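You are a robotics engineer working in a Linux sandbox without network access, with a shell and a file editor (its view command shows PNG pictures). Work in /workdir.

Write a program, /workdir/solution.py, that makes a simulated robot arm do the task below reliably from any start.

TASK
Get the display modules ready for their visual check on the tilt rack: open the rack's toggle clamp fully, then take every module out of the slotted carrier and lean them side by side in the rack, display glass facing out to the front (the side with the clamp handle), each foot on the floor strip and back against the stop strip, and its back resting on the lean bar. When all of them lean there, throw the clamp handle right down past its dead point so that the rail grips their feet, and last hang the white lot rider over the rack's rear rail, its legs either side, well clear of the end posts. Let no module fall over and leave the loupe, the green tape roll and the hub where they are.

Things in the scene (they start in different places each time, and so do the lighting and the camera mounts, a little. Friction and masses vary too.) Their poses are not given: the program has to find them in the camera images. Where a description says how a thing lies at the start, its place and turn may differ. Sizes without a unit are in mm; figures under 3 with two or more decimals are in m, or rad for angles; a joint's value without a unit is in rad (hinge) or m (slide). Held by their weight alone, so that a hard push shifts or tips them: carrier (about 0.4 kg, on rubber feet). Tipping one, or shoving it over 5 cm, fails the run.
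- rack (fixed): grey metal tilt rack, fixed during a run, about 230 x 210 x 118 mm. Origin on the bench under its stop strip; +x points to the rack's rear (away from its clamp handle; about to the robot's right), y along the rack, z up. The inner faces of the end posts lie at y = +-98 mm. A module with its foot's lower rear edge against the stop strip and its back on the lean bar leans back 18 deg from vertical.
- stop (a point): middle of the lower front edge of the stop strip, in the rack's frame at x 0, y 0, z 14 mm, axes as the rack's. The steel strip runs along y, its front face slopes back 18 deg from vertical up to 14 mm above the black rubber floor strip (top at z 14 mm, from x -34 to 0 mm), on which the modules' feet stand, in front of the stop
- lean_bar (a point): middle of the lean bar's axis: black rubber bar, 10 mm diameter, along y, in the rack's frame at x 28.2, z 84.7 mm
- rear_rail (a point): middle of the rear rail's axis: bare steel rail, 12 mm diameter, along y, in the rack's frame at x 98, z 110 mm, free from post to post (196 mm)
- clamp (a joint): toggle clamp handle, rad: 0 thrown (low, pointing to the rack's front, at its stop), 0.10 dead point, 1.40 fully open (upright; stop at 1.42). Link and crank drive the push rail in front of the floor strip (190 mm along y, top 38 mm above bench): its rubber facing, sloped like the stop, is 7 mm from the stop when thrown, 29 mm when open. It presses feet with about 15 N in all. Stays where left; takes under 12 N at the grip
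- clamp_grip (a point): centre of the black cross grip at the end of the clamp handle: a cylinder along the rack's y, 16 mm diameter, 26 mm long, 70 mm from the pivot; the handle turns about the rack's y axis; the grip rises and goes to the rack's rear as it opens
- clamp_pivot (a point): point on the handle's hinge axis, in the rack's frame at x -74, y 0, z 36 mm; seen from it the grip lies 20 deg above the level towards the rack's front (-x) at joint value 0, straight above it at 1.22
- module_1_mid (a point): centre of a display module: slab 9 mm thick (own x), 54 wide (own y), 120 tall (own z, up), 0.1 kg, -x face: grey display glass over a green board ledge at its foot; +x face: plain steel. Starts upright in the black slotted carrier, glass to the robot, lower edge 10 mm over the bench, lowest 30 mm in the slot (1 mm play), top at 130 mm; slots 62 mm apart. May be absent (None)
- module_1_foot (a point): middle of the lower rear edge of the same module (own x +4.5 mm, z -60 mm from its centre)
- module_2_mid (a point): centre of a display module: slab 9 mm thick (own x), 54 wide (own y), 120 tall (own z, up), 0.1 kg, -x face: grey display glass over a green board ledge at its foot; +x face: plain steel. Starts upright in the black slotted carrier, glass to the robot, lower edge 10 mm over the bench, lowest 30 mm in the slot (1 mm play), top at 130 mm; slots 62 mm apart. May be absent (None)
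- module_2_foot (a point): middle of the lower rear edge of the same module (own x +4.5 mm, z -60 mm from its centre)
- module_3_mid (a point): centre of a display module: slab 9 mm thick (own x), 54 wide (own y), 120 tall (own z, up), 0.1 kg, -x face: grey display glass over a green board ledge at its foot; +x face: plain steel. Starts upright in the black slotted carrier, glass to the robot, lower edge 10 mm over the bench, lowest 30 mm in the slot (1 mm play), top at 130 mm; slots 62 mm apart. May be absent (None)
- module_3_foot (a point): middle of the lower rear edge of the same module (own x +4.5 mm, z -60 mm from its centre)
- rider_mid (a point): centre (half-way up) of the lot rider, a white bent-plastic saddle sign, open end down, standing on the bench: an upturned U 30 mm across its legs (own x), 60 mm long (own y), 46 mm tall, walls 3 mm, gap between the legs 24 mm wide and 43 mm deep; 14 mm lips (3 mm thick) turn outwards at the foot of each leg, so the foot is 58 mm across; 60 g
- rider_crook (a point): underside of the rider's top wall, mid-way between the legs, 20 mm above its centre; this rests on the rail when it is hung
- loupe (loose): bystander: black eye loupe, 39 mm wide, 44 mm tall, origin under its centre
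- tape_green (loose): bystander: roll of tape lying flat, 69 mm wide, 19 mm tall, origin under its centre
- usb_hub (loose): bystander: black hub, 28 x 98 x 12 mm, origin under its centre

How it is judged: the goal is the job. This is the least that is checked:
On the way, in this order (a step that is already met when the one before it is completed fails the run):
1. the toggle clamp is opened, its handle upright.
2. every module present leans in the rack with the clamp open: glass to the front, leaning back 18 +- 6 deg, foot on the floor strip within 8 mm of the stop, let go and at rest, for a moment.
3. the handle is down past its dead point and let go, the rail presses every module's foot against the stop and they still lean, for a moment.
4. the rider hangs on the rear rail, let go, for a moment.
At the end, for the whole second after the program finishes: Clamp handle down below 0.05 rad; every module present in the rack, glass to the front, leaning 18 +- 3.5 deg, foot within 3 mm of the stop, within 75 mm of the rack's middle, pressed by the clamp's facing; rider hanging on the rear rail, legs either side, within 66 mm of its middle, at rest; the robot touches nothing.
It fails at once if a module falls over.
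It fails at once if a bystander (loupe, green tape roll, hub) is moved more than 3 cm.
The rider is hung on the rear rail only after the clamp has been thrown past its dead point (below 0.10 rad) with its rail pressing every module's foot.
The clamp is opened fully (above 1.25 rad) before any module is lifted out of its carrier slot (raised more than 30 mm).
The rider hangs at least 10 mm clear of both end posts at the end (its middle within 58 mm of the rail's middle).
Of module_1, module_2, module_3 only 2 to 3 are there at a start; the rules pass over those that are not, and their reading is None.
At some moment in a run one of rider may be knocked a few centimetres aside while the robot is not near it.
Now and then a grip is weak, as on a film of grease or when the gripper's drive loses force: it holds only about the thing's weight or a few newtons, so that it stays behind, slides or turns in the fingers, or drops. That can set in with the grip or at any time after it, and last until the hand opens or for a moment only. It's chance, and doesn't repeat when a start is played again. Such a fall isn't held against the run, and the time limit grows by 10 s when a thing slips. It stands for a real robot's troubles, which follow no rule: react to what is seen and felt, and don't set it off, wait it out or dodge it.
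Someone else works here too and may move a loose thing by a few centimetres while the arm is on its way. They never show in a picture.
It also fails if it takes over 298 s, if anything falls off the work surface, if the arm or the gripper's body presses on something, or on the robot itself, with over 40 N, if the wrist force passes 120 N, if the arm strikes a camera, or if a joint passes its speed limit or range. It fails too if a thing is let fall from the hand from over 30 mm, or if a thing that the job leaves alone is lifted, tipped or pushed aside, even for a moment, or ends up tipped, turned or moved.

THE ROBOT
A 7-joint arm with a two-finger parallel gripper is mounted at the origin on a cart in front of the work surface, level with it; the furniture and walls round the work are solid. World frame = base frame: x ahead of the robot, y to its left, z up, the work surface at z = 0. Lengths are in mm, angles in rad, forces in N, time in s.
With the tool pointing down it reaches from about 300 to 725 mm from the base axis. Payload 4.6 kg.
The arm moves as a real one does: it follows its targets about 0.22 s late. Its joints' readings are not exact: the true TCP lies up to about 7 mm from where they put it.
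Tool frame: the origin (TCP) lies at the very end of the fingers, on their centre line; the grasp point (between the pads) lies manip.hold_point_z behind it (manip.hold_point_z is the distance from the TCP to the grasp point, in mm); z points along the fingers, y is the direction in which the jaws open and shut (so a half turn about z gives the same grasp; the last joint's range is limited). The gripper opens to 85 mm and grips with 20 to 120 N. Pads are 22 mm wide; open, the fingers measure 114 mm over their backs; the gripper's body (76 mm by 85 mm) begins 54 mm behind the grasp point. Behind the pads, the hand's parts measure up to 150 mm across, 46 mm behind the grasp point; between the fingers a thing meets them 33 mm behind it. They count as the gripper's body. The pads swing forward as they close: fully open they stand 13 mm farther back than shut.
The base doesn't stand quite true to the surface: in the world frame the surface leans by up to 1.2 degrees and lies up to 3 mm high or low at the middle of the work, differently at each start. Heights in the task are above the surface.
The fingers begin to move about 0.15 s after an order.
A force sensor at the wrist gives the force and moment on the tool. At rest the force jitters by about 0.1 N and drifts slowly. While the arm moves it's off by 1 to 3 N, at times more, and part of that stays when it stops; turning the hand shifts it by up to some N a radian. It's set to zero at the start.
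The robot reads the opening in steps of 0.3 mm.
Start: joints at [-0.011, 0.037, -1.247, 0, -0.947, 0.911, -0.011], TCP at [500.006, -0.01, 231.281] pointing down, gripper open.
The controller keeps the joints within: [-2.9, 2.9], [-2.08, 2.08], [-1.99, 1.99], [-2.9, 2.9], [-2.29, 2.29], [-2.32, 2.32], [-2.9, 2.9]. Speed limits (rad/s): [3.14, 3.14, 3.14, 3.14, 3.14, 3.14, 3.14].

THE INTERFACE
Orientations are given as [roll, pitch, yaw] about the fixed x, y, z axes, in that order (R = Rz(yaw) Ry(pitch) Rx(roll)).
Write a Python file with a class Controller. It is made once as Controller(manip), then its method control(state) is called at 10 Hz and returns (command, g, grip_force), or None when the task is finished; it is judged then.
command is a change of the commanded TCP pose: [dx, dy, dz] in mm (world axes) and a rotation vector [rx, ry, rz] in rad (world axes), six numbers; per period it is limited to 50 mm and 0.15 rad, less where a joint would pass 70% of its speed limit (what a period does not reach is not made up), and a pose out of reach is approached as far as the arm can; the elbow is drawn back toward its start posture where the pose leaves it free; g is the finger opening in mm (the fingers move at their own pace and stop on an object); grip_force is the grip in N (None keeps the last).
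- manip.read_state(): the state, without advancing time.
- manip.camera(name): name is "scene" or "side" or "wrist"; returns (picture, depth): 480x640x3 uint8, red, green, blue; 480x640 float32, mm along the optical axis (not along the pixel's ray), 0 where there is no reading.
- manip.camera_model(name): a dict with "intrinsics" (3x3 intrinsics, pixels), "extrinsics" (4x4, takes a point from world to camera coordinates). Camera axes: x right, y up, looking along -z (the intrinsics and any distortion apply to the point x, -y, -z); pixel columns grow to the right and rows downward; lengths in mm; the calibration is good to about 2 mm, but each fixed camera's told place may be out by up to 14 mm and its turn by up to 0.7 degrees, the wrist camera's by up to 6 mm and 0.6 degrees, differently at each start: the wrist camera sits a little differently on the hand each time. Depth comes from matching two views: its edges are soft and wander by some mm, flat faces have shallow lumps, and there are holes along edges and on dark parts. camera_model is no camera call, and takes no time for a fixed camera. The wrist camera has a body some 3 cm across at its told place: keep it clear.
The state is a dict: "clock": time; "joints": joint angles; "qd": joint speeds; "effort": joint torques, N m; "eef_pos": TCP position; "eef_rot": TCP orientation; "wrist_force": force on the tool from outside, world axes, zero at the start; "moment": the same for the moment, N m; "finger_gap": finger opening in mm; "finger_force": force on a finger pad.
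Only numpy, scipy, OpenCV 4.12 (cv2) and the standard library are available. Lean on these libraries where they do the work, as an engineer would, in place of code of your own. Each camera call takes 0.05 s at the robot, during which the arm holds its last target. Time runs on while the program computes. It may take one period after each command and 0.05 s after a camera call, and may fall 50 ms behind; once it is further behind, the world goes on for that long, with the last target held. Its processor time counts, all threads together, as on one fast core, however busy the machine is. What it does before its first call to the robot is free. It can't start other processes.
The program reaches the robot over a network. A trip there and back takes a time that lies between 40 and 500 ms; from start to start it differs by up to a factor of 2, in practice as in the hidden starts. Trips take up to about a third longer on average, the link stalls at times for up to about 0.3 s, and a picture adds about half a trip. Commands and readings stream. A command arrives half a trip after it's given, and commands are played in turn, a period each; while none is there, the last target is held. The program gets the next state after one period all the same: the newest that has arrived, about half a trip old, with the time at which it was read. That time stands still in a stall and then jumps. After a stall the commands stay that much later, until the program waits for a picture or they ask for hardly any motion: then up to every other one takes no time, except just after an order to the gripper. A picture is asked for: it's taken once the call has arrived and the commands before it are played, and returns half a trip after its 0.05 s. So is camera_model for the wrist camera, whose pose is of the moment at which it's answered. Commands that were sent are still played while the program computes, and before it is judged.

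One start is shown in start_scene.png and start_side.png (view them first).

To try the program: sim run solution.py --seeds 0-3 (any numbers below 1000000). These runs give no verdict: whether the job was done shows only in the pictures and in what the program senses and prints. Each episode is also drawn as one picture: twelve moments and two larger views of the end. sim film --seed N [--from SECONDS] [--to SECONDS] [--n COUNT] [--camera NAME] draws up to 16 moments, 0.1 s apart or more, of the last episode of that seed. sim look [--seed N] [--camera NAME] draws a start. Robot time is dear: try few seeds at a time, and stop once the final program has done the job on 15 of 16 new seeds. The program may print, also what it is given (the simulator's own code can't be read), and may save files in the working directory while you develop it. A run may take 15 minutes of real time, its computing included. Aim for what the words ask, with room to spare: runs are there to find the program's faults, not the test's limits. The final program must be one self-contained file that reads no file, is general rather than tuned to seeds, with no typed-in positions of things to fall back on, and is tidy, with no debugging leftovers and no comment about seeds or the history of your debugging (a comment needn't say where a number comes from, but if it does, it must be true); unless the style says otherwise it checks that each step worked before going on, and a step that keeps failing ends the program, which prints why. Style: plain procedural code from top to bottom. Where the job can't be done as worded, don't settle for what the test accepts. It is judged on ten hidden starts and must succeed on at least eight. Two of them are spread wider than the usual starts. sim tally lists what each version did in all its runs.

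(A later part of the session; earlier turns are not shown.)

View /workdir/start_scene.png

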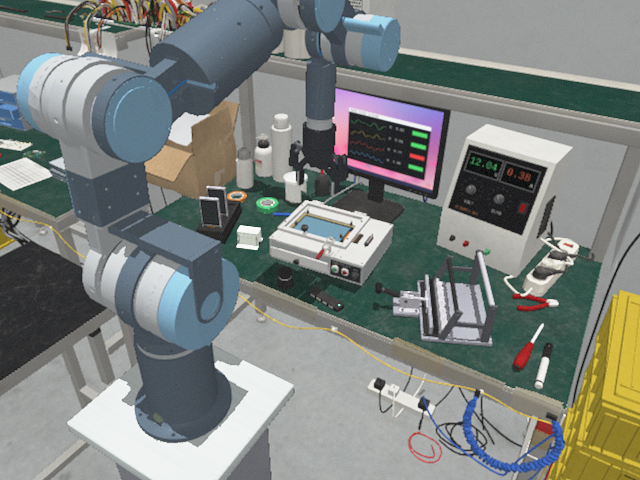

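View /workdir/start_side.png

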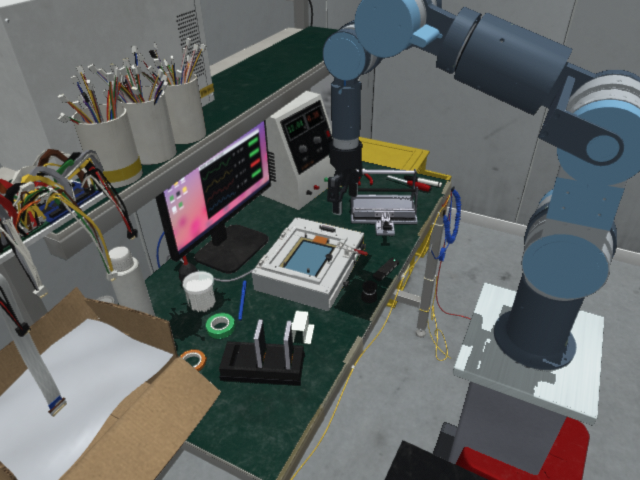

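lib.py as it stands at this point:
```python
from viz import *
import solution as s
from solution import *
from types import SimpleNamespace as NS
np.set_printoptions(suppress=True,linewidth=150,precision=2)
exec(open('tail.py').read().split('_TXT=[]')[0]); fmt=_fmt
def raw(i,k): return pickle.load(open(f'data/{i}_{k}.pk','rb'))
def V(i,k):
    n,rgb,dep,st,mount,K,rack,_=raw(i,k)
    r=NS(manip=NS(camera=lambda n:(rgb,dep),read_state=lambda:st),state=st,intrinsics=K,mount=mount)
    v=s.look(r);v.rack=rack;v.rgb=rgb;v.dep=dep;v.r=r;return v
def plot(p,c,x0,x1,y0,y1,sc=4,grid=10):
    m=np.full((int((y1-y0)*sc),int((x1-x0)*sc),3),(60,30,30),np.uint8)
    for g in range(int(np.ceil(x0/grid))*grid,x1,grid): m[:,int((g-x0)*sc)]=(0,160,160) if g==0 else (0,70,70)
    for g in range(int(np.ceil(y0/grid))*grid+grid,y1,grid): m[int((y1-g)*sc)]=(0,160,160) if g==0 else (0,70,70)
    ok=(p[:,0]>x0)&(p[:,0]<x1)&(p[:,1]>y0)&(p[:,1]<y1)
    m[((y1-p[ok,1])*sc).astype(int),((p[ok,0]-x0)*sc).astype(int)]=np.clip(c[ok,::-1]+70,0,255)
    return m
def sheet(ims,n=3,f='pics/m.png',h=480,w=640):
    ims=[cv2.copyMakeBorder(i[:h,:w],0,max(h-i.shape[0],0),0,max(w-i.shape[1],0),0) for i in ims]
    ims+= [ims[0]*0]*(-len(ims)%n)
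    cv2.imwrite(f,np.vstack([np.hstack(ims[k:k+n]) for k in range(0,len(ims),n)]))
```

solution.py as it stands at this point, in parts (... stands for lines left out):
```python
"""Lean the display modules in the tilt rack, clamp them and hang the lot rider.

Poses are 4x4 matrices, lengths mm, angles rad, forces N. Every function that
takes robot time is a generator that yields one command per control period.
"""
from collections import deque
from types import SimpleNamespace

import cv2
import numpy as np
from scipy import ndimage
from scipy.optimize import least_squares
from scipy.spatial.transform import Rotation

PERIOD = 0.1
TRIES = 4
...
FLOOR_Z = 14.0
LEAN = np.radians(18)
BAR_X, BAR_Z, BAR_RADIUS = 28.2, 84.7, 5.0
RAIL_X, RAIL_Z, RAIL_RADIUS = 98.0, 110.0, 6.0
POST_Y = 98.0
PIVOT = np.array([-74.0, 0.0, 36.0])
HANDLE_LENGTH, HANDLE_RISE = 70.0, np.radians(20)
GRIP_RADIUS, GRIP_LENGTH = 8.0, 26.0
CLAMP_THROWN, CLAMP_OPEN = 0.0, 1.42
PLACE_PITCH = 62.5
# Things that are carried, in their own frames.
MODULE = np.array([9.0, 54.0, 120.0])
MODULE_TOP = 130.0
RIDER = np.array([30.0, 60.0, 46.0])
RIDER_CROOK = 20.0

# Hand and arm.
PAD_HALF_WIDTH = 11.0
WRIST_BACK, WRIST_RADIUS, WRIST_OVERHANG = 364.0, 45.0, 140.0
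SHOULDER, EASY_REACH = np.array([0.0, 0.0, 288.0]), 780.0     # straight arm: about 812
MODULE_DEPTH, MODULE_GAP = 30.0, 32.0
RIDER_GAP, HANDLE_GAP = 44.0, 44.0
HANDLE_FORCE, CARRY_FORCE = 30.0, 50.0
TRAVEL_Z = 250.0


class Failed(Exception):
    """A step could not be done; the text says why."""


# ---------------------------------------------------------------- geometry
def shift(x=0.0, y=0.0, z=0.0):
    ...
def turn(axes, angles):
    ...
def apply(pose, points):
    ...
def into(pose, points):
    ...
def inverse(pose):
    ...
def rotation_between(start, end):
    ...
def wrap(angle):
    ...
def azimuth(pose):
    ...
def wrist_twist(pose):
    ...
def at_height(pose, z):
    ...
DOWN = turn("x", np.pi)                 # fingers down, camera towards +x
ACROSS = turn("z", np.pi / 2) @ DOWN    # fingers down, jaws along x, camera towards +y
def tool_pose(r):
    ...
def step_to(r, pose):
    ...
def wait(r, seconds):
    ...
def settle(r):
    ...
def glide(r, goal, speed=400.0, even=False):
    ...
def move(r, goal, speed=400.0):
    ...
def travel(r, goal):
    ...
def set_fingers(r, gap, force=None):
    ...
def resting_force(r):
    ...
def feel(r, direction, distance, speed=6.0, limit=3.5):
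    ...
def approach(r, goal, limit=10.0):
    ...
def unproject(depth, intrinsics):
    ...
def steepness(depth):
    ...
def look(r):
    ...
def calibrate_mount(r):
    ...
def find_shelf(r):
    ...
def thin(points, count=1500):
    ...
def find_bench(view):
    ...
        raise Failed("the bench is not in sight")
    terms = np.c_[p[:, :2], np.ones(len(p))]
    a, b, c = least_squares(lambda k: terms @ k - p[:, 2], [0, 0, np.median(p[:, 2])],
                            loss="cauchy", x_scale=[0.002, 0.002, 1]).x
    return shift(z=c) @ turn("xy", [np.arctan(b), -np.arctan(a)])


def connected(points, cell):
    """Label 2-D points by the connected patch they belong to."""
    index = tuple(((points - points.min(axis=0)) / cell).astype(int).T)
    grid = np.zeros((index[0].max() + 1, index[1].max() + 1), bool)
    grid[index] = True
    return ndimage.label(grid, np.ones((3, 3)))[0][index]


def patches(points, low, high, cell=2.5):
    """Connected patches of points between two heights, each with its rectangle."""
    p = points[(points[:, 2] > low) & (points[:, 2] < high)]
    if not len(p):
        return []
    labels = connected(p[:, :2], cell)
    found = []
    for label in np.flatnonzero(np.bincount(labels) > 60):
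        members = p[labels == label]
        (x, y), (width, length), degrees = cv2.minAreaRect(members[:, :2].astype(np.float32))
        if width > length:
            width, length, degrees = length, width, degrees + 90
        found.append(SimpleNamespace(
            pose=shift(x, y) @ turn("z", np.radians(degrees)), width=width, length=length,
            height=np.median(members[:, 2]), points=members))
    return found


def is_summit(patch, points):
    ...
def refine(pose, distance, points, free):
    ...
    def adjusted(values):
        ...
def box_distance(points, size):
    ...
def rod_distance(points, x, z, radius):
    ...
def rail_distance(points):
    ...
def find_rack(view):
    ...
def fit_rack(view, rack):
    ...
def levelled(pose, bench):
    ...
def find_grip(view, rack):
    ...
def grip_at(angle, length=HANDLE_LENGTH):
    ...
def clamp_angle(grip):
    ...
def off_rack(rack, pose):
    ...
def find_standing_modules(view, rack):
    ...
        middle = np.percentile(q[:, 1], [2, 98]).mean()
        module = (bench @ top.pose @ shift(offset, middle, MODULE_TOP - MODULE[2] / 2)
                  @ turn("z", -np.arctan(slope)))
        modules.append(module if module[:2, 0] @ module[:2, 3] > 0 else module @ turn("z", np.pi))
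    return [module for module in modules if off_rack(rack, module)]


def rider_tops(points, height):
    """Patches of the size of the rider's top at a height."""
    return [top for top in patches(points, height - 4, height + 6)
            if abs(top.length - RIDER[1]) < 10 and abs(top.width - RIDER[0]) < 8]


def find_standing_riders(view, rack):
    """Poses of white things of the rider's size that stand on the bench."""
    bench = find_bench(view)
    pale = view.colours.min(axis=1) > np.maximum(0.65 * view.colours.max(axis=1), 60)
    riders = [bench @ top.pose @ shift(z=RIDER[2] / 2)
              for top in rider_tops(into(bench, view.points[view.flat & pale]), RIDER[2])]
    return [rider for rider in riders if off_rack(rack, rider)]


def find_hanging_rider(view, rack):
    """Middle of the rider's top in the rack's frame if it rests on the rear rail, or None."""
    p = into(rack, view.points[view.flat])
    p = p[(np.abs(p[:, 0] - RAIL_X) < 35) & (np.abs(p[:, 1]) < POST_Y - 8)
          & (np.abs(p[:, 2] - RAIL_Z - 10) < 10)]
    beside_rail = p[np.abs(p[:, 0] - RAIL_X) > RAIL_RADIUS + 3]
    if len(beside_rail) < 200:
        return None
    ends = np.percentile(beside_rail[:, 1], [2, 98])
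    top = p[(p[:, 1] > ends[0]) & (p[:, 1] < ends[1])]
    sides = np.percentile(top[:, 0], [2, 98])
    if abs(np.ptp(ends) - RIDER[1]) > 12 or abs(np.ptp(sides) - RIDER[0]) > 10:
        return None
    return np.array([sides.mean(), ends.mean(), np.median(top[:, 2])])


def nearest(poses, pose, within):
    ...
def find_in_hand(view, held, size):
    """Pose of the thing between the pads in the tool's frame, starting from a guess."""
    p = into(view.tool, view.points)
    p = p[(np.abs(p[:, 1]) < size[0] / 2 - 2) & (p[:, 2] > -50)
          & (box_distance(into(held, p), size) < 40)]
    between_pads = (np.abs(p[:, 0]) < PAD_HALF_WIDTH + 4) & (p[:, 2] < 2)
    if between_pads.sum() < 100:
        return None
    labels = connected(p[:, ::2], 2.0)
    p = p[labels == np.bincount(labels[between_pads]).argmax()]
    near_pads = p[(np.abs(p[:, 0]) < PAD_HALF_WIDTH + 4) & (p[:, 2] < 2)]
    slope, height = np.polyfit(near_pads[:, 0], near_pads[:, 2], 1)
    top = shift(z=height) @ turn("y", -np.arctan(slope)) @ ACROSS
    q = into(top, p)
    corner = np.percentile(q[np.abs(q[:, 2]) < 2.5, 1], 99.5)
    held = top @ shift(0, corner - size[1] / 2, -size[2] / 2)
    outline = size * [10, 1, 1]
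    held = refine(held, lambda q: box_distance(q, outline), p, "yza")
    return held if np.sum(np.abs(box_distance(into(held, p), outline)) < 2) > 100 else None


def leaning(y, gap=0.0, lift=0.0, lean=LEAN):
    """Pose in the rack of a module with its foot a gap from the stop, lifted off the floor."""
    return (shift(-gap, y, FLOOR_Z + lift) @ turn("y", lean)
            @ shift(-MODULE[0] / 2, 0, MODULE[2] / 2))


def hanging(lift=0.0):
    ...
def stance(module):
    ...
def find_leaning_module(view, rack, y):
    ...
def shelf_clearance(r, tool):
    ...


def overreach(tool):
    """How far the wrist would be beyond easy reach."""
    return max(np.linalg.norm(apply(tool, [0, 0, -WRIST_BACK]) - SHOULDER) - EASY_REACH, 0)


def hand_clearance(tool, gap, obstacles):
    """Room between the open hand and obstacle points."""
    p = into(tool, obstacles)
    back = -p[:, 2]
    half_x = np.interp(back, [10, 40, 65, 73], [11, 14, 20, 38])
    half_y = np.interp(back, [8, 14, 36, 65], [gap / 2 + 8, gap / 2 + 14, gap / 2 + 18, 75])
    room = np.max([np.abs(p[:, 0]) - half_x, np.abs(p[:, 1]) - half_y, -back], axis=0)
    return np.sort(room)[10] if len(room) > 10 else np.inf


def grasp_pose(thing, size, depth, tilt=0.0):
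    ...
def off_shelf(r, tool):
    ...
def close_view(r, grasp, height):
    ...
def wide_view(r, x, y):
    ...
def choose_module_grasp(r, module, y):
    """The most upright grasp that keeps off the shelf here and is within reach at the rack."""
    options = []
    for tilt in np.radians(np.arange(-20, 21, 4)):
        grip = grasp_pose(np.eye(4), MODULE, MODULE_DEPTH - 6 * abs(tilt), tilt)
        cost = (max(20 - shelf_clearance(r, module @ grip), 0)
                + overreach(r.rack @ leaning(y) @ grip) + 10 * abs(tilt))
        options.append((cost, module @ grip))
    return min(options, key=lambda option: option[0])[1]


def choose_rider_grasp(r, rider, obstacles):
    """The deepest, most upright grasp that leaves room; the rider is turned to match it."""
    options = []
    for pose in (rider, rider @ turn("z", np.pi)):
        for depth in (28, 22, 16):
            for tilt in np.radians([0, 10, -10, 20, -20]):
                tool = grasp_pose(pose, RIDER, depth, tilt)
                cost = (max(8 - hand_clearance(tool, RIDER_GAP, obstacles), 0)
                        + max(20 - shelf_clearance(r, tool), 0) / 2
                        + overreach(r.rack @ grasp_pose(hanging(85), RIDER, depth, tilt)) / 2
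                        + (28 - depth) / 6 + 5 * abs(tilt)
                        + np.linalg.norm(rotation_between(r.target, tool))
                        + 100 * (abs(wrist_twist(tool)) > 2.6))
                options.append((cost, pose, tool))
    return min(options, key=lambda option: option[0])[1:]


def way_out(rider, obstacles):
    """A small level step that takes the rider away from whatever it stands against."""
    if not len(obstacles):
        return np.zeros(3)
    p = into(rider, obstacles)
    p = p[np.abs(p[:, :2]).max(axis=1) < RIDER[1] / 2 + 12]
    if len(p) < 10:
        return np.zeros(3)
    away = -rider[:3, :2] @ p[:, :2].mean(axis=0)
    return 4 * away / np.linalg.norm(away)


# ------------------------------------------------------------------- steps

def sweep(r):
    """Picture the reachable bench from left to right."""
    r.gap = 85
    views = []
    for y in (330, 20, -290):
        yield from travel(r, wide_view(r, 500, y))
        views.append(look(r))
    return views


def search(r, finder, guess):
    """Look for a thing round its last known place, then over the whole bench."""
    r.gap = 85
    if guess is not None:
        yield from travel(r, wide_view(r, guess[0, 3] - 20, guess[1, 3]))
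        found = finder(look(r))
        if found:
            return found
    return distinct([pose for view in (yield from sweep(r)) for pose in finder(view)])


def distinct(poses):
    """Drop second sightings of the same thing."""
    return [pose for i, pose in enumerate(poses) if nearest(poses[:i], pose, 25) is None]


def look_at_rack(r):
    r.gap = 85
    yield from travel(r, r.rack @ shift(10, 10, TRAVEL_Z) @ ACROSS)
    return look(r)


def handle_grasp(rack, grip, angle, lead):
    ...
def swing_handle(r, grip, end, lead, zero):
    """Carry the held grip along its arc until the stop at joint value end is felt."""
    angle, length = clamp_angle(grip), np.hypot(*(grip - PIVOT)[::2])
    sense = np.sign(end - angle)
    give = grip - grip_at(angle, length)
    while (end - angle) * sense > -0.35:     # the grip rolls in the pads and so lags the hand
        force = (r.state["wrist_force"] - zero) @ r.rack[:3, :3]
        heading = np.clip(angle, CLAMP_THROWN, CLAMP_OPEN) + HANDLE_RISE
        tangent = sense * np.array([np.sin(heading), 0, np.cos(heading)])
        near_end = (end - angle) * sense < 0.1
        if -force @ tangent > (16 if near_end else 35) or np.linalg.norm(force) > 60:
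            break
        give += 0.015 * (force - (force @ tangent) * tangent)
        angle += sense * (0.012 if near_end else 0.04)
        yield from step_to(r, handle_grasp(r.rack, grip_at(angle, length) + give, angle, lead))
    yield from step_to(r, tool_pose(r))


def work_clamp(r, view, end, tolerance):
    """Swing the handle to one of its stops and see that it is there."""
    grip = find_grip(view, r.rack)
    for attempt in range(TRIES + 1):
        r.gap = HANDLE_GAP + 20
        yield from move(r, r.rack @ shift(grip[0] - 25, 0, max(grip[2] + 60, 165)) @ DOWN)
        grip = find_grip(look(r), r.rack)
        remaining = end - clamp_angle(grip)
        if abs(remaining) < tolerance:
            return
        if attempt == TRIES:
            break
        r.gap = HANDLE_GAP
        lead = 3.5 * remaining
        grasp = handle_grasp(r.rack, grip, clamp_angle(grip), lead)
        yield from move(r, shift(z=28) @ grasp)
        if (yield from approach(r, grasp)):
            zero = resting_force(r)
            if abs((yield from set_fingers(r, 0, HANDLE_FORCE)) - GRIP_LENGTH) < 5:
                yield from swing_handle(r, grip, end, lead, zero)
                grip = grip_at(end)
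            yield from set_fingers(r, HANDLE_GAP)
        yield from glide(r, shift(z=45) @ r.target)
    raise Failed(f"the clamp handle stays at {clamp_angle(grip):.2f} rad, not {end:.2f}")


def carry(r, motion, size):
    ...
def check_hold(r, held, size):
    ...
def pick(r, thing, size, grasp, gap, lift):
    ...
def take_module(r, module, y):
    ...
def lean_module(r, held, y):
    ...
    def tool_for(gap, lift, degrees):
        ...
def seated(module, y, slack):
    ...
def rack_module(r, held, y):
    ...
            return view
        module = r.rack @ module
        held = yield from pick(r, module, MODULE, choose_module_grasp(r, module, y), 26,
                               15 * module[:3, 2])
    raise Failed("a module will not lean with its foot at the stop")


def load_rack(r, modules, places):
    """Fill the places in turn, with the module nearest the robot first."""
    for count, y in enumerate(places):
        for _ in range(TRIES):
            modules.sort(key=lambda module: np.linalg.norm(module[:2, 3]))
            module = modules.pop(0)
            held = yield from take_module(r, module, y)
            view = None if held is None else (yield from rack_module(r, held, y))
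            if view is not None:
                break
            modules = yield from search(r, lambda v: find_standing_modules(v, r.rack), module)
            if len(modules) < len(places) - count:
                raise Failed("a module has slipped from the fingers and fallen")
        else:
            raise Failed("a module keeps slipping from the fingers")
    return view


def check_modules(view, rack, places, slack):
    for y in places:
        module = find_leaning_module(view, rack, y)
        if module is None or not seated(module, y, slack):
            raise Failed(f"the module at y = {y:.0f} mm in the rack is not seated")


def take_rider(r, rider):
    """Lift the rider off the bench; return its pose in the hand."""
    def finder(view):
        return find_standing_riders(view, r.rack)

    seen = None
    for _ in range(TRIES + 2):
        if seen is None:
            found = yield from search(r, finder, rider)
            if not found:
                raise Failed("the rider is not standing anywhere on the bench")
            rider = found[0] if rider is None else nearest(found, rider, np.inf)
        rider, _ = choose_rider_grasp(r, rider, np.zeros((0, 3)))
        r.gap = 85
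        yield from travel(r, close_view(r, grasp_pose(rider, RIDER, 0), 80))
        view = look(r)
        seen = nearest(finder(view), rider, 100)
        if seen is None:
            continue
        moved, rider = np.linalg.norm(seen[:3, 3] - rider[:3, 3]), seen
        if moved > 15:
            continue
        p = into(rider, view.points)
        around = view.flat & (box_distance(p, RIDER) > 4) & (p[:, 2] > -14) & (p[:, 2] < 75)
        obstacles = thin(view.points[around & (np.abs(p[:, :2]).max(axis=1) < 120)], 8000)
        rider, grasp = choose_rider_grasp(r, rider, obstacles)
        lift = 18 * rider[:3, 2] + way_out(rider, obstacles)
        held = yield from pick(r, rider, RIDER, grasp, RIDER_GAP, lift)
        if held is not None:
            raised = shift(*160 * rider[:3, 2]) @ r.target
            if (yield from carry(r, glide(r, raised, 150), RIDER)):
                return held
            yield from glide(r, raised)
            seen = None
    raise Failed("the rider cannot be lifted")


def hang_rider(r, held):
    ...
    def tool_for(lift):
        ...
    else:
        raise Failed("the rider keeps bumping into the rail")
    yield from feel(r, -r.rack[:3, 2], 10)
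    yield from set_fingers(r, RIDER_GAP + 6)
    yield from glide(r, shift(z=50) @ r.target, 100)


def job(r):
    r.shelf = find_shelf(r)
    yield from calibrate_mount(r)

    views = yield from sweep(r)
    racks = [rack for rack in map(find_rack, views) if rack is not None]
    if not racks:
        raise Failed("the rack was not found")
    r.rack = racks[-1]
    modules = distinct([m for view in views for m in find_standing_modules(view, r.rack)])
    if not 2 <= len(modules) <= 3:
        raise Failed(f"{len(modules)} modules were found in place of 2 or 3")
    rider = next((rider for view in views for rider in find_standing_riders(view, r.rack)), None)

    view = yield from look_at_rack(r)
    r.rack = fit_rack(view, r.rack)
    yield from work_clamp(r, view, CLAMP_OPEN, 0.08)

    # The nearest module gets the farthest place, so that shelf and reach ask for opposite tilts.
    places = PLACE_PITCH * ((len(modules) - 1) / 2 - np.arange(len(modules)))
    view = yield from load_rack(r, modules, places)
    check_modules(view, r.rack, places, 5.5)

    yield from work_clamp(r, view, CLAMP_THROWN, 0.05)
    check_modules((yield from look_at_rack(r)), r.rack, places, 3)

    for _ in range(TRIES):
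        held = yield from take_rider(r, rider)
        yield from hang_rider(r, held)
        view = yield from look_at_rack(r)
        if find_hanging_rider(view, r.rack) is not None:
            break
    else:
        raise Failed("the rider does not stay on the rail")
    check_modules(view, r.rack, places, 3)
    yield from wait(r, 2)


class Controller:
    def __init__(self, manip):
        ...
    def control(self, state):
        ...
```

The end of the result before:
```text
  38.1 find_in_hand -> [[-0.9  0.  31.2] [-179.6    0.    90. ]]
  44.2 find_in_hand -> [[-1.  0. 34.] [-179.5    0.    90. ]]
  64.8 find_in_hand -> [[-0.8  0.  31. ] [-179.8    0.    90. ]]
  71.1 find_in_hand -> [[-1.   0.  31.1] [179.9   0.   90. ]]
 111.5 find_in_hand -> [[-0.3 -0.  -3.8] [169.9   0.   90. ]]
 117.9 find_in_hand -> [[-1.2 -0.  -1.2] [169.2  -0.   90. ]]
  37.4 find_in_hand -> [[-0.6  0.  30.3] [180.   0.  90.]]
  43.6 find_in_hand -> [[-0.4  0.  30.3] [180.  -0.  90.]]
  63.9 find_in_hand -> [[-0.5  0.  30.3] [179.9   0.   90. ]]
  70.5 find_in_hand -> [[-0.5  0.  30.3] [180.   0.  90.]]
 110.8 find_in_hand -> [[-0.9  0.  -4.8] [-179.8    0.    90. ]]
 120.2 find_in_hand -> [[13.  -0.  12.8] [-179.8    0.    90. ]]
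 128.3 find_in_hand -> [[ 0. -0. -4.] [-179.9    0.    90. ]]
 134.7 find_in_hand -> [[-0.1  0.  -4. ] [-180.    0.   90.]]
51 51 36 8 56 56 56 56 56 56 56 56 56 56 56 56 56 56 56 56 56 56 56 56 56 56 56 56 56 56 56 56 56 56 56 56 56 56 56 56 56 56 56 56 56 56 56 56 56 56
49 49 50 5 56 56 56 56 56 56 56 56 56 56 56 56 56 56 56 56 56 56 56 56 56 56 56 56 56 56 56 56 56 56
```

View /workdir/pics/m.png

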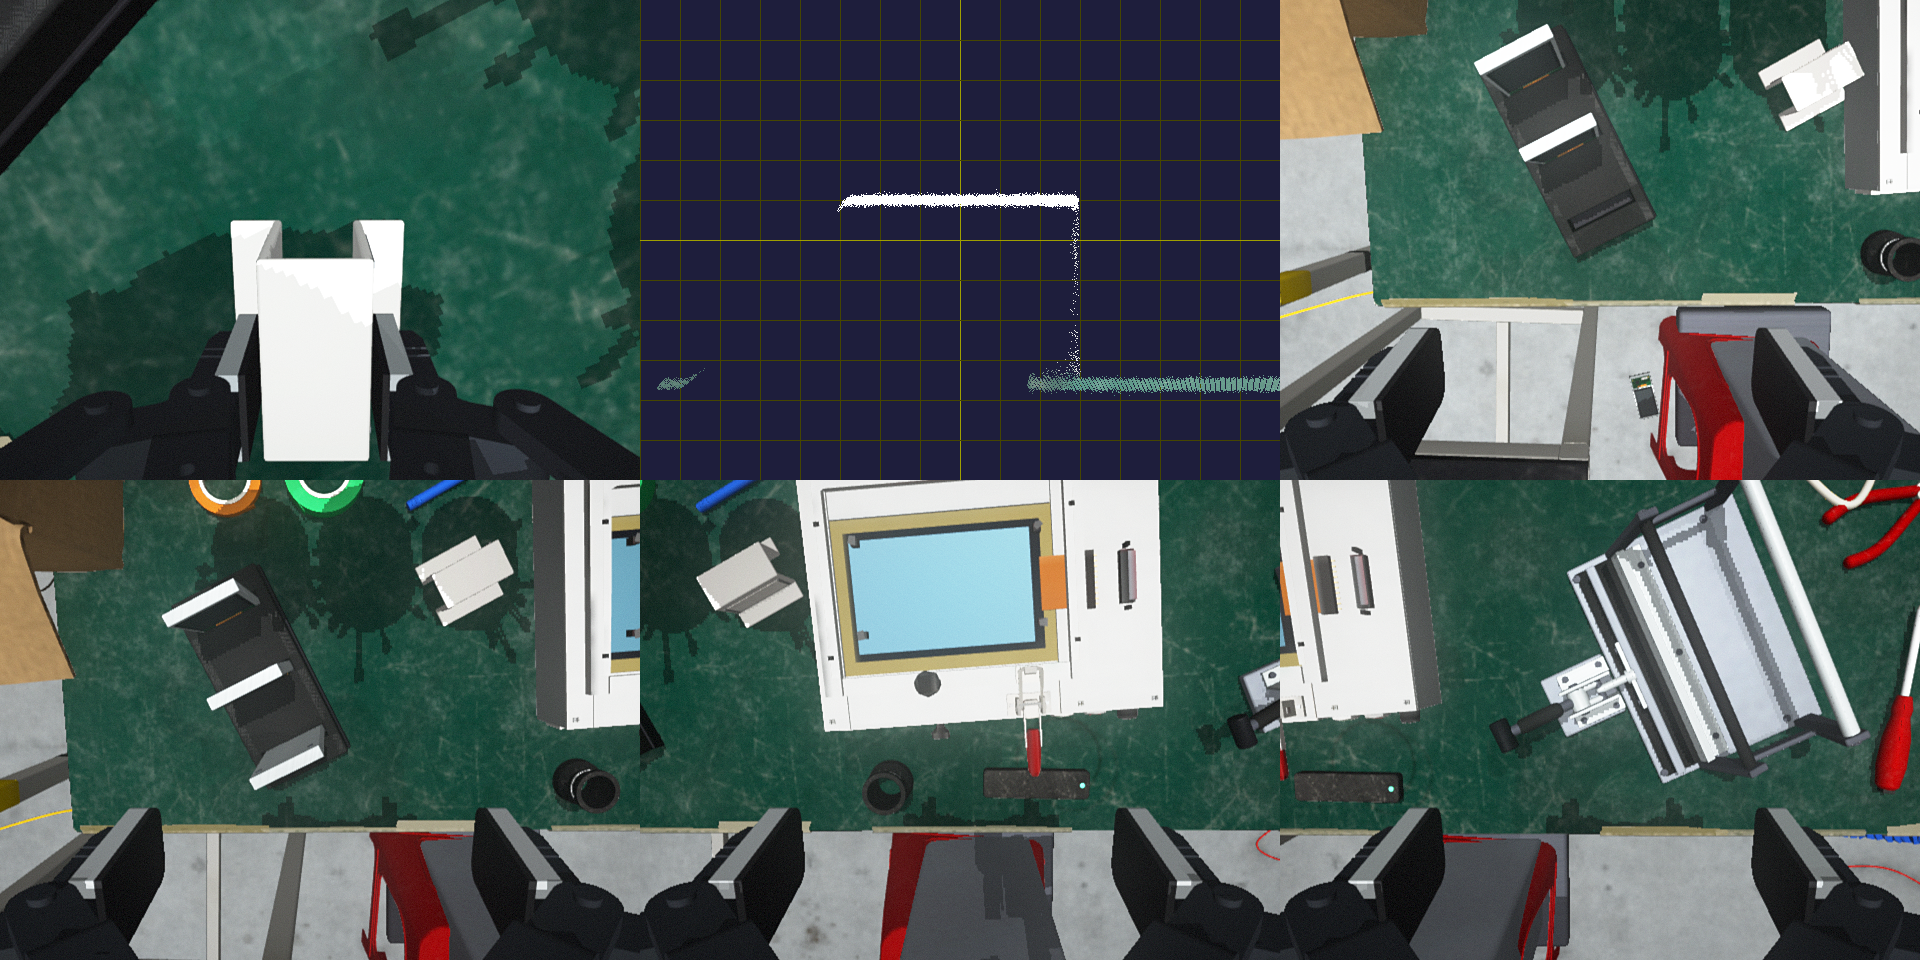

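```bash
cd /workdir; python3 -c "
from lib import *
import os
o=[]
for I in ('072053610','070943523'):
    v=V(I,5);ok=(v.points[:,2]<290)
    a,h=top(v.points,v.colours.astype(np.uint8),ok,x0=350,x1=750,y0=150,y1=650,s=1.2,zs=260,r=2);h[::60,::3]=255;h[::3,::60]=255;o+=[h]
    n,rgb,dep,st,*_=raw(I,1)
d=pickle.load(open(sorted(glob.glob('data/start*'))[1],'rb'));rgb,dep,cm=d['side']
a,h=top(cloud(dep,cm),rgb,dep>0,x0=350,x1=750,y0=150,y1=650,s=1.2,zs=260,r=3,zmax=350);h[::60,::3]=255;h[::3,::60]=255;o+=[h]
sheet(o)
for f in sorted(glob.glob('data/0*_5.pk')):
    I=f[5:-5];ms=find_standing_modules(V(I,5),shift(500,-330));k=find_rack(V(I,7))
    print(I,fmt(max(ms,key=lambda m:m[0,3])),fmt(k))
"
```

View /workdir/pics/m.png

```text
063518804 [[549.1 331.5  78.3] [ 1.3 -1.  15.6]] [[ 509.9 -338.8    0.3] [  0.6   0.5 -74.4]]
064050367 [[541.5 416.1  71.3] [ 0.5  0.2 21.3]] [[ 497.8 -299.6    1.4] [ -0.7  -0.2 -70.7]]
064050615 [[479.4 361.3  75. ] [ 0.8 -1.1  5.2]] [[ 522.1 -348.2   -3.6] [  0.7  -0.2 -73.5]]
064050966 [[577.2 387.7  72.8] [ 0.4 -1.9 18.7]] [[ 526.7 -308.2   -3.6] [  1.5  -0.5 -67.9]]
065038396 [[562.6 394.5  79.2] [ 0.5 -1.4 30.5]] [[ 524.6 -348.9   -3.3] [  0.8   0.  -71.2]]
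065038664 [[562.5 420.1  75.8] [ 0.8  0.  18.2]] [[ 529.1 -335.2    2.4] [ -0.4   0.  -68.1]]
065039289 [[552.1 271.2  73.1] [ 1.4 -0.5 -8.4]] [[ 515.1 -278.6   -6.8] [  0.7   0.3 -72.4]]
065039443 [[569.2 311.9  71. ] [0.2 0.  3.6]] [[ 543.7 -323.1    3.1] [ -0.4  -0.5 -72. ]]
070226565 [[569.2 311.9  71. ] [0.2 0.  3.6]] [[ 543.7 -323.1    3.1] [ -0.4  -0.5 -72. ]]
070226953 [[552.1 271.2  73.1] [ 1.4 -0.5 -8.4]] [[ 515.1 -278.6   -6.8] [  0.7   0.3 -72.4]]
070943523 [[562.6 394.5  79.2] [ 0.5 -1.4 30.5]] [[ 524.6 -348.9   -3.3] [  0.8   0.  -71.2]]
070944599 [[572.  396.8  70.7] [-0.1 -0.3 24.9]] [[ 531.  -307.9    1.3] [ -0.3  -0.8 -65. ]]
071856745 [[582.1 407.3  69.8] [-0.3 -0.2 26. ]] [[ 534.8 -336.9    4.6] [ -0.3  -1.  -65.3]]
072052356 [[575.6 322.8  65.4] [-0.5 -1.1 -0.3]] [[ 511.1 -316.7   -1.6] [  0.5  -1.6 -73.5]]
072052469 [[527.7 385.6  69. ] [-0.2 -1.4 12.9]] [[ 520.3 -330.3    4.9] [  0.9  -1.1 -72. ]]
072053610 [[561.9 353.3  77. ] [ 1.  -0.4 19.8]] [[ 529.3 -339.5    1.5] [ -0.1   0.3 -72.1]]
```

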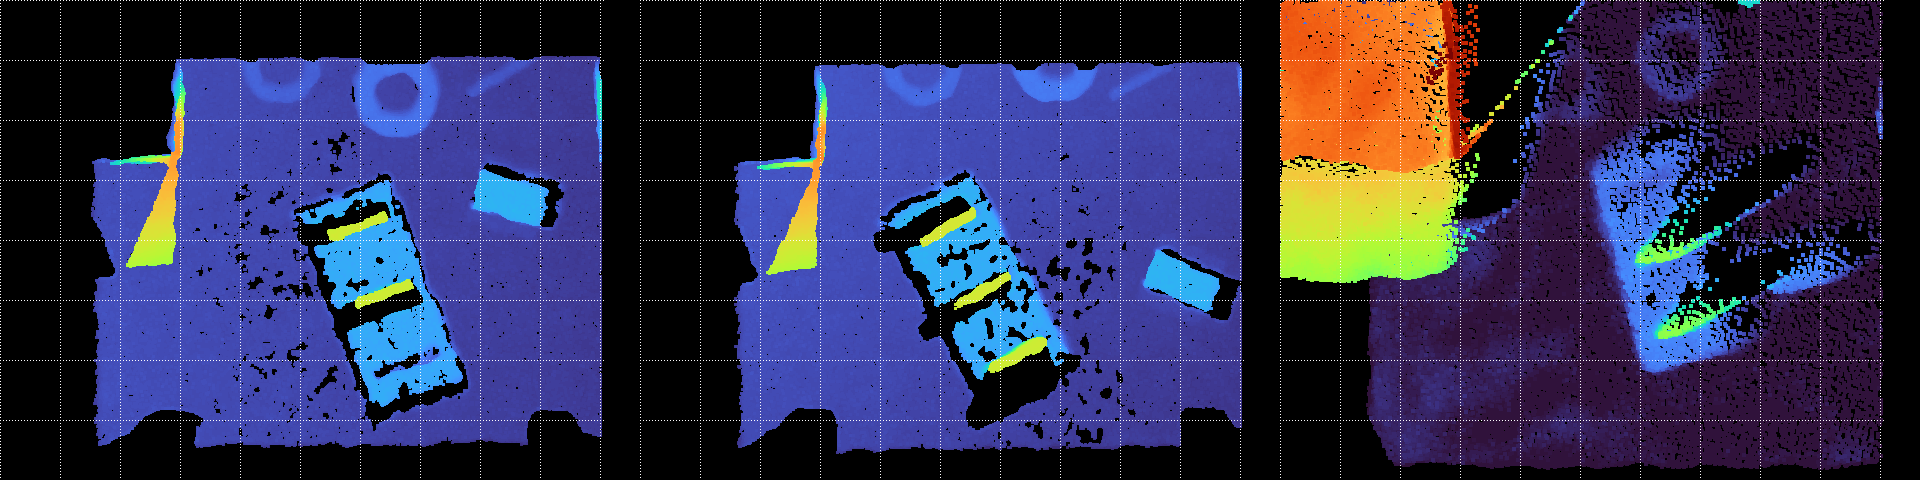

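```bash
cd /workdir; python3 - <<'E'
s=open('solution.py').read()
def sub(a,b,new):
    global s
    i=s.index(a);j=s.index(b,i);s=s[:i]+new+s[j:]
def rep(a,b):
    global s
    assert s.count(a)==1,a
    s=s.replace(a,b)
sub("def connected(","    found = []",'''def connected(points, cell, neck=0):
    """Label 2-D points by their patch; parts thinner than neck cells are cut off as label 0."""
    index = tuple(((points - points.min(axis=0)) / cell).astype(int).T)
    grid = np.zeros((index[0].max() + 1, index[1].max() + 1), bool)
    grid[index] = True
    if neck:
        core = ndimage.binary_opening(ndimage.binary_fill_holes(grid), np.ones((neck, neck)))
        grid &= ndimage.binary_dilation(core)
    return ndimage.label(grid, np.ones((3, 3)))[0][index]


def patches(points, low, high, cell=2.5, neck=0):
    """Connected patches of points between two heights, each with its rectangle."""
    p = points[(points[:, 2] > low) & (points[:, 2] < high)]
    if not len(p):
        return []
    labels = connected(p[:, :2], cell, neck)
''')
rep("np.flatnonzero(np.bincount(labels) > 60):","1 + np.flatnonzero(np.bincount(labels)[1:] > 60):")
sub("def rider_tops(","def find_hanging_rider(",'''def find_standing_riders(view, rack):
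    """Poses of white things of the rider's size that stand on the bench."""
    bench = find_bench(view)
    darkest = view.colours.min(axis=1)
    pale = view.flat & (darkest > 0.65 * view.colours.max(axis=1))
    for brightness in (50, 90, 140):    # a higher bar parts the rider from a sheen beside it
        p = into(bench, view.points[pale & (darkest > brightness)])
        riders = [bench @ top.pose @ shift(z=RIDER[2] / 2)
                  for top in patches(p, RIDER[2] - 3.5, RIDER[2] + 5, neck=4)
                  if abs(top.length - RIDER[1]) < 8 and abs(top.width - RIDER[0]) < 7]
        riders = [rider for rider in riders if off_rack(rack, rider)]
        if riders:
            return riders
    return []


''')
sub("    outline = size * [10, 1, 1]","def leaning(",'''    outline = size * [10, 1, 1]
    q = into(held, p)
    p = p[(np.abs(box_distance(q, outline)) < 4) & (q[:, 2] > 10 - size[2] / 2)]
    return refine(held, lambda q: box_distance(q, outline), p, "yza") if len(p) > 100 else None


''')
rep('''    return np.sort(room)[10]''','''    room = np.minimum(room, np.linalg.norm(p - r.mount[:3, 3], axis=1) - CAMERA_RADIUS)
    return np.sort(room)[10]''')
rep("def hand_clearance(tool,","def hand_clearance(r, tool,")
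rep('"""Room between the open hand and','"""Room between the open hand, with its camera, and')
rep("PAD_HALF_WIDTH = 11.0","PAD_HALF_WIDTH, CAMERA_RADIUS = 11.0, 25.0")
rep('''                + overreach(r.rack @ leaning(y) @ grip)''','''                + 2 * max(12 - hand_clearance(r, module @ grip, MODULE_GAP, r.tall), 0)
                + overreach(r.rack @ leaning(y) @ grip)''')
sub("def choose_rider_grasp(","def way_out(",'''def choose_rider_grasp(r, rider, obstacles):
    """The deepest, most central and upright grasp with room; the rider is turned to match."""
    options = []
    obstacles = np.vstack([obstacles, r.tall])
    for pose, depth, aside, tilt in product((rider, rider @ turn("z", np.pi)), (28, 22, 16),
                                            (0, 12, -12), np.radians([0, 10, -10, 20, -20])):
        grip = grasp_pose(shift(y=aside), RIDER, depth, tilt)
        tool = pose @ grip
        cost = (max(8 - hand_clearance(r, tool, RIDER_GAP, obstacles), 0)
                + max(20 - shelf_clearance(r, tool), 0) / 2
                + overreach(r.rack @ hanging(85) @ grip) / 2
                + (28 - depth) / 6 + abs(aside) / 4 + 5 * abs(tilt)
                + np.linalg.norm(rotation_between(r.target, tool))
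                + 100 * (abs(wrist_twist(tool)) > 2.6))
        options.append((cost, pose, tool))
    return min(options, key=lambda option: option[0])[1:]


''')
rep("from collections import deque\n","from collections import deque\nfrom itertools import product\n")
sub("def sweep(","def look_at_rack(",'''def survey(r):
    """Sweep the bench; note the rack and tall things, and return the modules and the rider."""
    r.gap = 85
    views = []
    for y in STATIONS_Y:
        yield from travel(r, wide_view(r, 500, y))
        views.append(look(r))
    racks = [rack for rack in map(find_rack, views) if rack is not None]
    if not racks:
        raise Failed("the rack was not found")
    r.rack = racks[-1]
    p = np.vstack([view.points for view in views])
    r.tall = thin(p[(p[:, 2] > MODULE_TOP + 25) & (p[:, 2] < TRAVEL_Z + 40)])
    modules = [module for view in views for module in find_standing_modules(view, r.rack)]
    riders = [rider for view in views for rider in find_standing_riders(view, r.rack)]
    return modules, riders


def search(r, finder, guesses):
    """Look for things round where they were last seen, then along the bench until found."""
    r.gap = 85
    stations = [(x, y) for x in (560, 440) for y in STATIONS_Y]
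    if guesses:
        stations.insert(0, middle(guesses) - [20, 0])
    for x, y in stations:
        yield from travel(r, wide_view(r, x, y))
        found = finder(look(r), r.rack)
        if found:
            return found
    return []


def middle(poses):
    return np.mean([pose[:2, 3] for pose in poses], axis=0)


def count_modules(r, guesses):
    """Find the standing modules from right above them, where the fingers hide none."""
    for _ in range(2):
        modules = yield from search(r, find_standing_modules, guesses)
        if not modules or guesses and np.linalg.norm(middle(modules) - middle(guesses)) < 40:
            break
        guesses = modules
    return sorted(modules, key=lambda module: np.linalg.norm(module[:2, 3]))


''')
rep("TRAVEL_Z = 250.0","TRAVEL_Z = 250.0\nSTATIONS_Y = (330, 20, -290)    # overlapping wrist views that span the arm's reach")
rep("(16 if near_end else 35) or np.linalg.norm(force) > 60:",'(19 if near_end else 35) or np.linalg.norm(force) > 60:\n            break\n        if r.state["finger_gap"] < GRIP_LENGTH / 2:')
sub("def work_clamp(","        grip = find_grip(look(r)",'''def work_clamp(r, end, tolerance):
    """Swing the handle to one of its stops and see that it is there."""
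    for attempt in range(TRIES + 1):
        r.gap = HANDLE_GAP + 20
        yield from move(r, r.rack @ shift(PIVOT[0] - 40, 0, 165) @ DOWN)
''')
rep("                grip = grip_at(end)\n","")
rep('''        yield from move(r, shift(z=28) @ grasp)
''','''        yield from move(r, shift(z=30) @ grasp)
''')
rep('''        yield from glide(r, shift(z=45) @ r.target)
    raise Failed(f"the clamp''','''        yield from glide(r, shift(z=60) @ r.target)
    raise Failed(f"the clamp''')
sub("def load_rack(","def check_modules(",'''def load_rack(r, modules):
    """Lean all modules side by side in the rack; return their places along it.

    The nearest module goes first and to the farthest place: the farthest module may need
    the hand tilted off the shelf, which only the nearest place leaves the reach for.
    """
    modules = yield from count_modules(r, modules)
    if not 2 <= len(modules) <= 3:
        raise Failed(f"{len(modules)} modules were found in place of 2 or 3")
    places = PLACE_PITCH * ((len(modules) - 1) / 2 - np.arange(len(modules)))
    for y in places:
        for _ in range(TRIES):
            held = yield from take_module(r, modules[0], y)
            view = None if held is None else (yield from rack_module(r, held, y))
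            if view is not None:
                break
            yield from glide(r, at_height(r.target, TRAVEL_Z))
            expected = len(modules)
            modules = yield from count_modules(r, modules)
            if len(modules) < expected:
                raise Failed("a module has slipped from the fingers and fallen")
        else:
            raise Failed("a module keeps slipping from the fingers")
        modules.pop(0)
    check_modules(view, r.rack, places, 6)
    return places


''')
sub("def take_rider(","        r.gap = 85\n        yield from travel(r, close_view",'''def take_rider(r, guesses):
    """Lift the rider off the bench; return its pose in the hand."""
    seen = None
    for _ in range(TRIES + 4):
        if seen is None:
            guesses = yield from search(r, find_standing_riders, guesses)
            if not guesses:
                raise Failed("the rider is not standing anywhere on the bench")
            rider = guesses[0]
        rider, _ = choose_rider_grasp(r, rider, np.zeros((0, 3)))
''')
rep("nearest(finder(view), rider, 100)","nearest(find_standing_riders(view, r.rack), rider, 100)")
rep("< 120)], 8000)","< 120)], 4000)")
sub("def job(r):","class Controller",'''def watch_rider(r):
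    """Whether the rider hangs on the rail, clear of the posts, and has come to rest."""
    before = find_hanging_rider((yield from look_at_rack(r)), r.rack)
    for _ in range(8):
        yield from wait(r, 0.7)
        now = find_hanging_rider(look(r), r.rack)
        if now is None and before is None:
            return False
        if now is not None and before is not None and np.linalg.norm(now - before) < 1.5:
            return abs(now[1]) < POST_Y - RIDER[1] / 2 - 10
        before = now
    raise Failed("the rider does not come to rest on the rail")


def job(r):
    r.shelf = find_shelf(r)
    yield from calibrate_mount(r)
    modules, riders = yield from survey(r)
    r.rack = fit_rack((yield from look_at_rack(r)), r.rack)

    yield from work_clamp(r, CLAMP_OPEN, 0.08)
    places = yield from load_rack(r, modules)
    yield from work_clamp(r, CLAMP_THROWN, 0.05)
    check_modules((yield from look_at_rack(r)), r.rack, places, 3.5)

    for _ in range(TRIES):
        held = yield from take_rider(r, riders)
        yield from hang_rider(r, held)
        if (yield from watch_rider(r)):
            break
    else:
        raise Failed("the rider does not stay on the rail")
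    check_modules(look(r), r.rack, places, 3.5)


''')
open('solution.py','w').write(s)
E
python3 -c "
from lib import *
import re,time
S,L=pickle.load(open(sorted(glob.glob('data/p1*'))[0],'rb'));S={x[0]:x for x in S}
_,rgb,dep,cm,st=S['g50'];T=shift(*st['eef_pos'])@turn('xyz',st['eef_rot']);p=into(T,cloud(dep,cm)[steepness(dep)<.02])+[2.1,2.3,5]
for b in range(5,80,8):
    q=p[(abs(p[:,2]+b)<3)&(abs(p[:,0])<45)];print(b,len(q) and (np.percentile(abs(q[:,1]),99).round(),np.percentile(q[:,0],99).round()))
for f in sorted(glob.glob('data/0*.txt')):
  I=f[5:-4];ls=open(f).read().splitlines();k=None;out=[]
  for l in ls:
    if ' shot ' in l:k=int(l.split()[2])
    if 'find_standing_riders' in l and k>7:
        v=V(I,k);print(I,k,l[30:],'|',fmt(find_standing_riders(v,v.rack)))
  print(I,[len(find_standing_riders(V(I,k),find_rack(V(I,7)))) for k in (5,6,7)])
"
```

```text
5 (np.float64(31.0), np.float64(11.0))
13 (np.float64(37.0), np.float64(11.0))
21 (np.float64(37.0), np.float64(11.0))
29 (np.float64(36.0), np.float64(12.0))
37 (np.float64(30.0), np.float64(12.0))
45 (np.float64(49.0), np.float64(14.0))
53 (np.float64(55.0), np.float64(13.0))
61 (np.float64(58.0), np.float64(17.0))
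69 (np.float64(57.0), np.float64(18.0))
77 0
063518804 23  ([[549.  171.3  27.7] [ 0.4 -1.6 26.9]]) | ([[549.  171.3  27.7] [ 0.4 -1.6 26.9]])
063518804 25  ([[549.9 178.9  28.3] [ 0.3 -1.6 32.1]]) | ([[549.9 178.9  28.3] [ 0.3 -1.6 32.1]])
063518804 27  ([[552.4 180.3  28.3] [ 0.3 -1.6 31.8]]) | ([[552.4 180.3  28.3] [ 0.3 -1.6 31.8]])
063518804 29  ([[555.5 181.3  28.4] [ 0.3 -1.6 32.5]]) | ([[555.5 181.3  28.4] [ 0.3 -1.6 32.5]])
063518804 [1, 1, 0]
064050367 28  () | ()
064050367 [1, 0, 0]
064050615 23  ([[636.9 175.8  25.9] [ 0.5 -1.1 20. ]]) | ([[636.9 175.9  25.9] [ 0.5 -1.1 20. ]])
064050615 [1, 1, 0]
064050966 28  ([[546.5 269.   21.3] [ -1.2   2.  160.8]]) | ([[546.3 269.   21.3] [ -1.2   2.  160.8]])
064050966 [1, 1, 0]
065038396 [1, 1, 0]
065038664 26  ([[517.3 254.4  27.6] [ -0.4  -0.5 152.1]]) | ([[517.3 254.4  27.6] [ -0.4  -0.5 152.1]])
065038664 27  ([[516.1 254.1  26.5] [ -0.2  -0.5 154. ]]) | ([[516.1 254.1  26.5] [ -0.2  -0.5 154. ]])
065038664 29  ([[516.2 254.   26.8] [ -0.2  -0.5 155. ]]) | ([[516.2 254.   26.8] [ -0.2  -0.5 155. ]])
065038664 [1, 1, 0]
065039289 [0, 0, 0]
065039443 [1, 1, 0]
070226565 26  ([[544.8 201.5  24. ] [0.1 0.1 1.1]]) | ([[544.8 201.5  24. ] [0.1 0.1 1.1]])
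070226565 27  ([[544.6 201.8  23.3] [ 0.1 -0.3  1.7]]) | ([[544.6 201.8  23.3] [ 0.1 -0.3  1.7]])
070226565 [1, 1, 0]
070226953 28  ([[488.1 163.7  22.7] [ 1.3 -0.9  5.6]]) | ()
070226953 28  ([[486.4 161.6  23. ] [ 0.8 -0.9  5.8]]) | ()
070226953 28  () | ()
070226953 29  ([[484.5 162.4  23.1] [ 0.9 -0.9  5.5]]) | ([[484.5 162.4  23.1] [ 0.9 -0.9  5.5]])
070226953 [0, 0, 0]
070943523 30  ([[464.2 213.7  27. ] [ -1.3   0.5 155.7]]) | ([[464.2 213.6  27. ] [ -1.3   0.5 156.5]])
070943523 31  ([[462.5 214.   26.2] [ -1.1   0.8 157.6]]) | ([[462.5 214.   26.2] [ -1.1   0.8 157.6]])
070943523 [1, 1, 0]
070944599 22  ([[639.9 340.6  23.6] [  0.    0.3 172.9]]) | ([[639.9 340.6  23.6] [  0.    0.3 172.9]])
070944599 23  ([[638.7 341.4  22.4] [ -0.1   0.5 169.9]]) | ([[638.7 341.4  22.4] [ -0.1   0.5 169.9]])
070944599 [1, 0, 0]
071856745 [1, 1, 0]
072052356 26  ([[469.  227.6  16.6] [-0.9 -1.  13.2]]) | ([[469.  227.6  16.6] [-0.9 -1.  13.2]])
072052356 27  ([[465.7 229.8  16.4] [-0.3 -0.7 13.3]]) | ([[465.7 229.8  16.4] [-0.3 -0.7 13.3]])
072052356 [1, 1, 0]
072052469 22  ([[535.6 304.9  22.5] [-0.7 -1.2 34.2]]) | ([[535.6 304.9  22.5] [-0.7 -1.2 34.2]])
072052469 23  ([[534.4 302.9  21.1] [-0.9 -1.5 32.4]]) | ([[534.4 302.9  21.1] [-0.9 -1.5 32.4]])
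072052469 25  ([[536.3 304.1  21.4] [-0.9 -1.5 31.6]]) | ([[536.3 304.1  21.4] [-0.9 -1.5 31.6]])
072052469 27  ([[537.  301.7  21.5] [-1.  -1.5 31. ]]) | ([[537.  301.7  21.5] [-1.  -1.5 31. ]])
072052469 [1, 1, 0]
072053610 22  ([[611.4 280.7  29. ] [ -0.9  -0.3 158.7]]) | ([[611.5 280.7  29. ] [ -0.9  -0.3 159.6]])
072053610 23  ([[609.5 279.   26.6] [ -0.6  -0.6 158.4]]) | ([[609.5 279.1  26.6] [ -0.6  -0.6 158.4]])
072053610 [1, 1, 0]
```

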